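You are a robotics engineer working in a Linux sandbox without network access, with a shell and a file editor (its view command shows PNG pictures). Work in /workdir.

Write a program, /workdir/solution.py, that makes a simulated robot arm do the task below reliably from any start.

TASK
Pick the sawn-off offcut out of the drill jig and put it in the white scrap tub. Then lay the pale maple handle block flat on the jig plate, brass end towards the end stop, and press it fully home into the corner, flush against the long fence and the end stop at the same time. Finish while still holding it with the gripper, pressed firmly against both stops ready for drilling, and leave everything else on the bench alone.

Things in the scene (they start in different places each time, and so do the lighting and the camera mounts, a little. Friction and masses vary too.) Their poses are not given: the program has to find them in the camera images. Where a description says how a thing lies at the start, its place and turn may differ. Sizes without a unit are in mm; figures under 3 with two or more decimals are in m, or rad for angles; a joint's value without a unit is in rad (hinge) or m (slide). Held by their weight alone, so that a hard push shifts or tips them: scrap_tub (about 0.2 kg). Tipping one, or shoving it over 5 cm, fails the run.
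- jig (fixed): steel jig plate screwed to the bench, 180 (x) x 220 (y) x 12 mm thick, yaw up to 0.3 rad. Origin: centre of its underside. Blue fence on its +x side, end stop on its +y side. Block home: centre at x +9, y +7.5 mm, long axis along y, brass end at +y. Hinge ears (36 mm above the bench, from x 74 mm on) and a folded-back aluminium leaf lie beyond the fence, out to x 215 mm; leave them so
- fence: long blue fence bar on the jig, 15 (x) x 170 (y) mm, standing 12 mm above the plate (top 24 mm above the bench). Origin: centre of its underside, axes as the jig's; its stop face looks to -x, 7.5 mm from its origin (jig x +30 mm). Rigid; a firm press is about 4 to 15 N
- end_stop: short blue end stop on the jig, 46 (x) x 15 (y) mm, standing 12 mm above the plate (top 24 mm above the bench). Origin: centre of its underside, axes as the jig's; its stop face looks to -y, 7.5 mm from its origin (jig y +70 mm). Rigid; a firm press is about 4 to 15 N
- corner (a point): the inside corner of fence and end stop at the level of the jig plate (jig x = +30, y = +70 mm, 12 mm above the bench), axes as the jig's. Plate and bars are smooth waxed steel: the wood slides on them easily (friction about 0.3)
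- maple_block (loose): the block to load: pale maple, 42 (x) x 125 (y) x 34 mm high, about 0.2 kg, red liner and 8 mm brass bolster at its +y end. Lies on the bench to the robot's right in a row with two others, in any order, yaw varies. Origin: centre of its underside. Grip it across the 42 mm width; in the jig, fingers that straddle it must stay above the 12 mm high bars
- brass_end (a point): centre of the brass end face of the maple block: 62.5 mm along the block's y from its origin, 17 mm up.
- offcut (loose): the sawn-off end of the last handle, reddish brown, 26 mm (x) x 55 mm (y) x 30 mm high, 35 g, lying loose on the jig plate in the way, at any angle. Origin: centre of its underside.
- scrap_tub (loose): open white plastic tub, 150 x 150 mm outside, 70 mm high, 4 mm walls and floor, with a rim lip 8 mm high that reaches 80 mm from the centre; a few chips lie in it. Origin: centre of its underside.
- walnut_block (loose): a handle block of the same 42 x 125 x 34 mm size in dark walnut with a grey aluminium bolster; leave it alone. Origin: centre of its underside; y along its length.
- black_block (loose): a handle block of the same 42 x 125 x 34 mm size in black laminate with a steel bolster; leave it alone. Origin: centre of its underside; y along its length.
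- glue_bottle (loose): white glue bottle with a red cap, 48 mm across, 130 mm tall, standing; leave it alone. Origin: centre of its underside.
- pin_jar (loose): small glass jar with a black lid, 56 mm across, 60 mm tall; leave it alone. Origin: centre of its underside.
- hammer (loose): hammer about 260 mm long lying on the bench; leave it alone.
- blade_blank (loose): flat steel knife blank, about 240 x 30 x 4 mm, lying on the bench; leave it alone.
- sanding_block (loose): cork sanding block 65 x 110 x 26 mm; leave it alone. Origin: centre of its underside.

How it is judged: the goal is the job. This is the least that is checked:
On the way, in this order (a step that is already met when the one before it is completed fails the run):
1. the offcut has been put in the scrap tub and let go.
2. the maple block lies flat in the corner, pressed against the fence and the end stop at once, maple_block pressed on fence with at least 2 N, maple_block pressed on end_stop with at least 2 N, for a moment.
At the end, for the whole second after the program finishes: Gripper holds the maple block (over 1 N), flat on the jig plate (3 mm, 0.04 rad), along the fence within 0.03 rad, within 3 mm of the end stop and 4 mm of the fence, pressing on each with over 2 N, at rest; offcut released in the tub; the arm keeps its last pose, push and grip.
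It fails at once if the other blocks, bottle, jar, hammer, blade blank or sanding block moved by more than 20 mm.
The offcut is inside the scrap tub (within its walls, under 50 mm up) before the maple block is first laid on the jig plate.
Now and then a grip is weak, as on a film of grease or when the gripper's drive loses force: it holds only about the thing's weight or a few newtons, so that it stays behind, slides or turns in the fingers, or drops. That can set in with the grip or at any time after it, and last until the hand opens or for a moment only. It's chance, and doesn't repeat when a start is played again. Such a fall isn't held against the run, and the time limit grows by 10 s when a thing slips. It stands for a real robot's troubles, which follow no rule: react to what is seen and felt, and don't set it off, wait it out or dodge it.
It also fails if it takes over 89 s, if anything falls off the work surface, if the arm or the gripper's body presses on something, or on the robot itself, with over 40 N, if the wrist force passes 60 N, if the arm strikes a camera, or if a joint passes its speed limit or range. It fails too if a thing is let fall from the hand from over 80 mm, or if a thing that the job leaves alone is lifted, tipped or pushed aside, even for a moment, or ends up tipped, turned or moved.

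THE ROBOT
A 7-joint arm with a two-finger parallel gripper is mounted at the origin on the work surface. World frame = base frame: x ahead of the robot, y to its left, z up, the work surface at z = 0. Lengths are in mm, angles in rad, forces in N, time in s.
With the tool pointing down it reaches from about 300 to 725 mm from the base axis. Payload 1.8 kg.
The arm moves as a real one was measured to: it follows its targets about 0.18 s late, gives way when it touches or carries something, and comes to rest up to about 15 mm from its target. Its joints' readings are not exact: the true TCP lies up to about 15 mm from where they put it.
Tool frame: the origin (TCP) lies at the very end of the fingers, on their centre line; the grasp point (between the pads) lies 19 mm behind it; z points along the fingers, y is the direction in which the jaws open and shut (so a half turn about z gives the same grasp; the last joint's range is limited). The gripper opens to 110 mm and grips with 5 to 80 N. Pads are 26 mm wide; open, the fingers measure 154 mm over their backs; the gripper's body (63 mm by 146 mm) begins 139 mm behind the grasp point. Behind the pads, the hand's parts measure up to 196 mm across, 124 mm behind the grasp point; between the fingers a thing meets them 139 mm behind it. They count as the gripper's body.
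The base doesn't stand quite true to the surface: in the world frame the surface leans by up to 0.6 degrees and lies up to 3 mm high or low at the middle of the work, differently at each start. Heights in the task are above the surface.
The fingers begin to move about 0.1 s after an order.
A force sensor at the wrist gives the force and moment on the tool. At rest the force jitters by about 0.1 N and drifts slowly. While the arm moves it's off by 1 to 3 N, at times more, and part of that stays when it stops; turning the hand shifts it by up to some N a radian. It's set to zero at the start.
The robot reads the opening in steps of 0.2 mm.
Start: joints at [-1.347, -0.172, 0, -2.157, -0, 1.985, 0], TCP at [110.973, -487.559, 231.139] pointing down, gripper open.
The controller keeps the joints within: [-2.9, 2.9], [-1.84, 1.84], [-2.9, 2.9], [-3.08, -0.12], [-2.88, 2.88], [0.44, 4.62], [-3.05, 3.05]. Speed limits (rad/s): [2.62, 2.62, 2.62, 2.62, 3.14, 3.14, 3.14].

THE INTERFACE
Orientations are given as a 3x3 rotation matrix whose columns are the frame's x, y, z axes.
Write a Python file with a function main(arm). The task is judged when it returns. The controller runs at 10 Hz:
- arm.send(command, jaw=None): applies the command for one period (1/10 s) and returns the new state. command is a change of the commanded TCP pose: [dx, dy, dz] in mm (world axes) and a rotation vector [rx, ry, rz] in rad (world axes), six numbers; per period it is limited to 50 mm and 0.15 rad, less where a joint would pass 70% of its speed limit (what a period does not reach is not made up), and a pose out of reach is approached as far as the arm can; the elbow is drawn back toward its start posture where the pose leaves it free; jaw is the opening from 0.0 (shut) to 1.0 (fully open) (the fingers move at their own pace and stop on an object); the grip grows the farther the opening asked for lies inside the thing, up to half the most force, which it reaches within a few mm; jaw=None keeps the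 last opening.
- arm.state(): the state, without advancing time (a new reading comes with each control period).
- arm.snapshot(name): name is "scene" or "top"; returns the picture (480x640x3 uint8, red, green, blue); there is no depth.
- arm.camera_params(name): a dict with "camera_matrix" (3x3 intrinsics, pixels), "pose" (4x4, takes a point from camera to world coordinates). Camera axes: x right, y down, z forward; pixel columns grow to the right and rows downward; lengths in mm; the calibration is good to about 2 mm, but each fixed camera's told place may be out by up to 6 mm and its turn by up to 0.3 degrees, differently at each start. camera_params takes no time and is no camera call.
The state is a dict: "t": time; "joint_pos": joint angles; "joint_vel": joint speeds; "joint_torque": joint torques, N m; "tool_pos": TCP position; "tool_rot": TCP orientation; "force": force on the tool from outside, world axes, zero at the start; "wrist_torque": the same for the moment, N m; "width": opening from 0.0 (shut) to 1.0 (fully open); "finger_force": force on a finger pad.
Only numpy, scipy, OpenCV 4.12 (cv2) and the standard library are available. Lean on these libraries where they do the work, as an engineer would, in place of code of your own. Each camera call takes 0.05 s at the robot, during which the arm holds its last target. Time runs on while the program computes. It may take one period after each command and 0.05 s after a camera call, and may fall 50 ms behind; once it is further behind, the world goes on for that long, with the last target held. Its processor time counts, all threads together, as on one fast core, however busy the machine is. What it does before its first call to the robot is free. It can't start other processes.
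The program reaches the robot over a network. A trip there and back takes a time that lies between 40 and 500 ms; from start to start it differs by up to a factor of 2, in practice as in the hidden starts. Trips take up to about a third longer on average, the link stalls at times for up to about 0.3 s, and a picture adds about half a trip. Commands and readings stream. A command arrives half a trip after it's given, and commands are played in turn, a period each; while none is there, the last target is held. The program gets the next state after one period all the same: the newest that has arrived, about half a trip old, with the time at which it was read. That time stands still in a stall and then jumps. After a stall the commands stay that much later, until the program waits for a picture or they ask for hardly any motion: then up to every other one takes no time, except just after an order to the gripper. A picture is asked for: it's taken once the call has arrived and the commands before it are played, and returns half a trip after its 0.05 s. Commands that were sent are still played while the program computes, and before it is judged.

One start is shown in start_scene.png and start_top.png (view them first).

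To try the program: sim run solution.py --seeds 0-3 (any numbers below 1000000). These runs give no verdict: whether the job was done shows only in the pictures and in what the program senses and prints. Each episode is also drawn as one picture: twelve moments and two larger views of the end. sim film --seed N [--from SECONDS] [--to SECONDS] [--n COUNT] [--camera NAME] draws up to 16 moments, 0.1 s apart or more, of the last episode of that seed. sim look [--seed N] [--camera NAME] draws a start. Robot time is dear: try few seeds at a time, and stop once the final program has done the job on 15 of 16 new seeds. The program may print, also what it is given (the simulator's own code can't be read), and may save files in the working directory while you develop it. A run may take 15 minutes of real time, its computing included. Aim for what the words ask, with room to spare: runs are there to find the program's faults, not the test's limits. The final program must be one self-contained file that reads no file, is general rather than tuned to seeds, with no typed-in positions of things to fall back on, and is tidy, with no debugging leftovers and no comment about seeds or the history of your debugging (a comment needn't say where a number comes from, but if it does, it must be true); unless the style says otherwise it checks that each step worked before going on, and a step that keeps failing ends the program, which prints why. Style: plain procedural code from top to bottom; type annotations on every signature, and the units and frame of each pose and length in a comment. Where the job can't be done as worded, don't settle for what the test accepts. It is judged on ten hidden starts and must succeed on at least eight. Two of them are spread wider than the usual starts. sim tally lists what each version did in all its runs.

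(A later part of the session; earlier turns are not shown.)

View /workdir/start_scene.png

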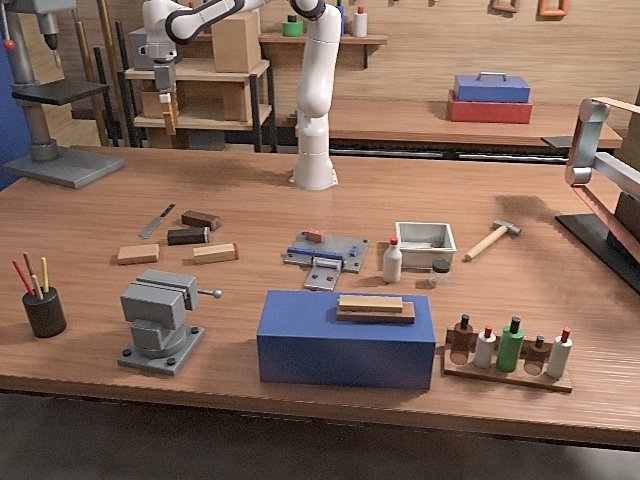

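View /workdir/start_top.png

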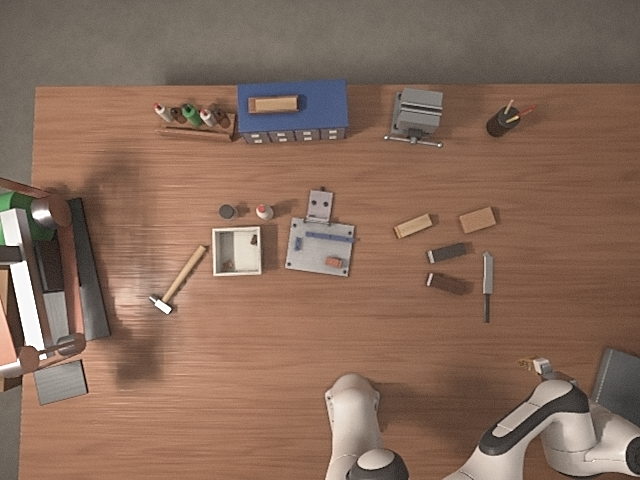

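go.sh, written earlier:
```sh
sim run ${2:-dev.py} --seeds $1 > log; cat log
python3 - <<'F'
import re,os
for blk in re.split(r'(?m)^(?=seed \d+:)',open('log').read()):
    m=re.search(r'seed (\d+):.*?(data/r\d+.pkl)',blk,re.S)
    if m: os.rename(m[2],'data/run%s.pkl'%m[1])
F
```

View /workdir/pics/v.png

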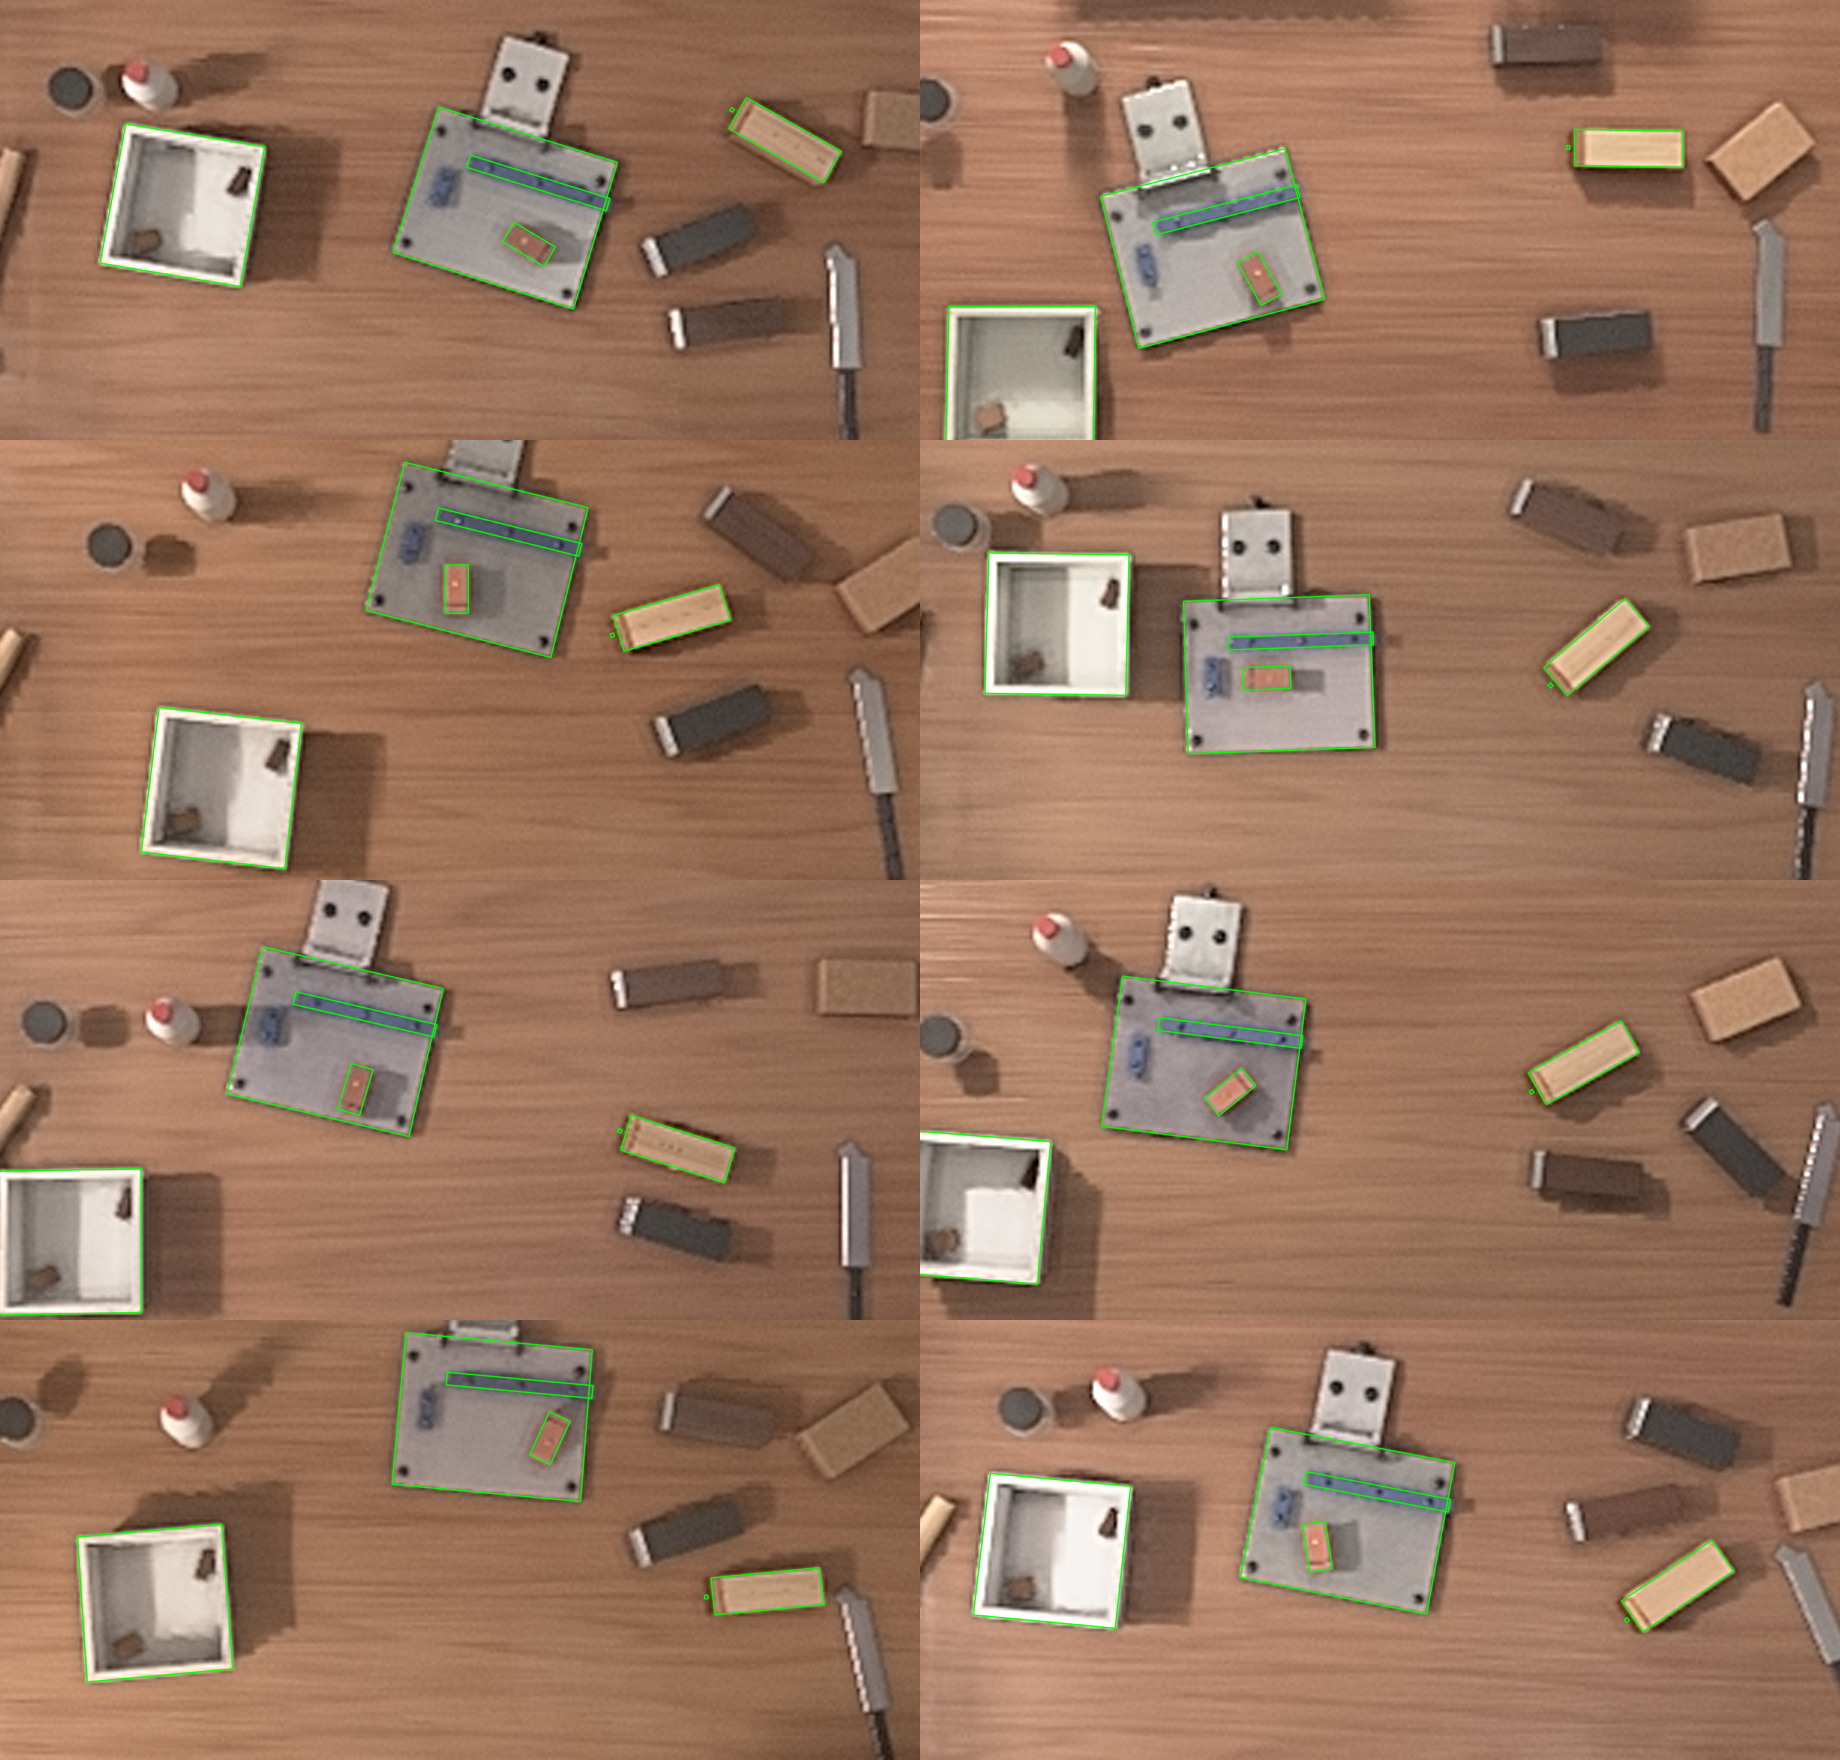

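```bash
cd /workdir; bash go.sh 1-4
```

```text
seed 1: ran (33.83 s, 0.95 s of it while the program computed)
  peaks (forces smoothed over 0.04 s; joint_speed as a share of its limit): {'wrist_N': 10.56, 'joint_speed': 0.45}
  printed:
    DBG jig 0.15
    DBG tub 0.223
    DBG offcut 0.565
    DBG [483.143 184.032   0.271] [333.803 386.603   0.015] [448.605 128.647   2.096] 14.50437076652936
    DBG grip 23.5 39.9903754144907 [-0.1  1.4  0.5]
    DBG offcut 0.538
    DBG 25.8167 [-8.805 -2.713]
    DBG maple block 0.556
    DBG ends 1.05 1.64
    , block[2], plate_z - PLATE_HEIGHT)
        ~~~~~~~~~~^^^^^^^^^^^^^^^^^^^^^^^^^^^^^^^^^^^^^^^^^^^^^^^^
      File "solution.py", line 434, in pick_block
        top_z = feel_height(robot, block[:2], yaw, floor_z + BLOCK_HEIGHT, 12.0)
      File "solution.py", line 328, in feel_height
        settle(robot, above, yaw, 3.0)
        ~~~~~~^^^^^^^^^^^^^^^^^^^^^^^^
      File "solution.py", line 305, in settle
        raise StepFailed(f"the arm cannot get to {point.round()}")
    S.StepFailed: the arm cannot get to [ 604. -293.   55.]
    
    data/r1799214513227867.pkl
seed 2: ran (31.34 s, 0.97 s of it while the program computed)
  peaks (forces smoothed over 0.04 s; joint_speed as a share of its limit): {'wrist_N': 9.27, 'joint_speed': 0.39}
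  printed:
    DBG jig 0.161
    DBG tub 0.232
    DBG offcut 0.637
    DBG [623.996   5.469  -0.251] [362.015 290.727  -0.107] [585.521  30.008   1.57 ] 12.867895066841509
    DBG grip 23.7 39.99845802783966 [-0.7  0.1  2.4]
    DBG offcut 0.64
    DBG 23.3667 [ 1.818 -4.373]
    DBG maple block 0.454
    DBG ends 0.93 1.35
    , block[2], plate_z - PLATE_HEIGHT)
        ~~~~~~~~~~^^^^^^^^^^^^^^^^^^^^^^^^^^^^^^^^^^^^^^^^^^^^^^^^
      File "solution.py", line 434, in pick_block
        top_z = feel_height(robot, block[:2], yaw, floor_z + BLOCK_HEIGHT, 12.0)
      File "solution.py", line 328, in feel_height
        settle(robot, above, yaw, 3.0)
        ~~~~~~^^^^^^^^^^^^^^^^^^^^^^^^
      File "solution.py", line 305, in settle
        raise StepFailed(f"the arm cannot get to {point.round()}")
    S.StepFailed: the arm cannot get to [ 554. -213.   53.]
    
    data/r1799214512139078.pkl
seed 3: ran (29.38 s, 0.95 s of it while the program computed)
  peaks (forces smoothed over 0.04 s; joint_speed as a share of its limit): {'wrist_N': 10.81, 'joint_speed': 0.34}
  printed:
    DBG jig 0.137
    DBG tub 0.18
    DBG offcut 0.627
    DBG [475.951 109.3     0.049] [527.962 360.429   0.001] [470.552 122.479   0.056] 10.579045822646929
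    DBG grip 23.7 39.978249818086624 [-0.7 -0.2  1.5]
    DBG offcut 0.795
    DBG 21.9417 [-13.313 -10.868]
    DBG maple block 0.582
    DBG ends 0.91 1.47
    , block[2], plate_z - PLATE_HEIGHT)
        ~~~~~~~~~~^^^^^^^^^^^^^^^^^^^^^^^^^^^^^^^^^^^^^^^^^^^^^^^^
      File "solution.py", line 434, in pick_block
        top_z = feel_height(robot, block[:2], yaw, floor_z + BLOCK_HEIGHT, 12.0)
      File "solution.py", line 328, in feel_height
        settle(robot, above, yaw, 3.0)
        ~~~~~~^^^^^^^^^^^^^^^^^^^^^^^^
      File "solution.py", line 305, in settle
        raise StepFailed(f"the arm cannot get to {point.round()}")
    S.StepFailed: the arm cannot get to [ 513. -260.   51.]
    
    data/r1799214511110709.pkl
seed 4: ran (30.95 s, 0.94 s of it while the program computed)
  peaks (forces smoothed over 0.04 s; joint_speed as a share of its limit): {'wrist_N': 11.07, 'joint_speed': 0.42}
  printed:
    DBG jig 0.16
    DBG tub 0.157
    DBG offcut 0.455
    DBG [601.171 134.142  -0.257] [377.809 434.93   -0.011] [541.507 111.202   1.257] 17.12839284775253
    DBG grip 23.7 39.97907044643419 [ 0.6 -0.1  0.8]
    DBG offcut 0.544
    DBG 23.6417 [  1.477 -13.794]
    DBG maple block 0.375
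    DBG ends 1.23 0.96
    , block[2], plate_z - PLATE_HEIGHT)
        ~~~~~~~~~~^^^^^^^^^^^^^^^^^^^^^^^^^^^^^^^^^^^^^^^^^^^^^^^^
      File "solution.py", line 434, in pick_block
        top_z = feel_height(robot, block[:2], yaw, floor_z + BLOCK_HEIGHT, 12.0)
      File "solution.py", line 328, in feel_height
        settle(robot, above, yaw, 3.0)
        ~~~~~~^^^^^^^^^^^^^^^^^^^^^^^^
      File "solution.py", line 305, in settle
        raise StepFailed(f"the arm cannot get to {point.round()}")
    S.StepFailed: the arm cannot get to [ 463. -260.   57.]
    
    data/r1799214512212011.pkl
seed 1 drawn, picture: /workdir/pics/film_13_1.png
seed 2 drawn, picture: /workdir/pics/film_13_2.png
seed 3 drawn, picture: /workdir/pics/film_13_3.png
seed 4 drawn, picture: /workdir/pics/film_13_4.png
4 run
```

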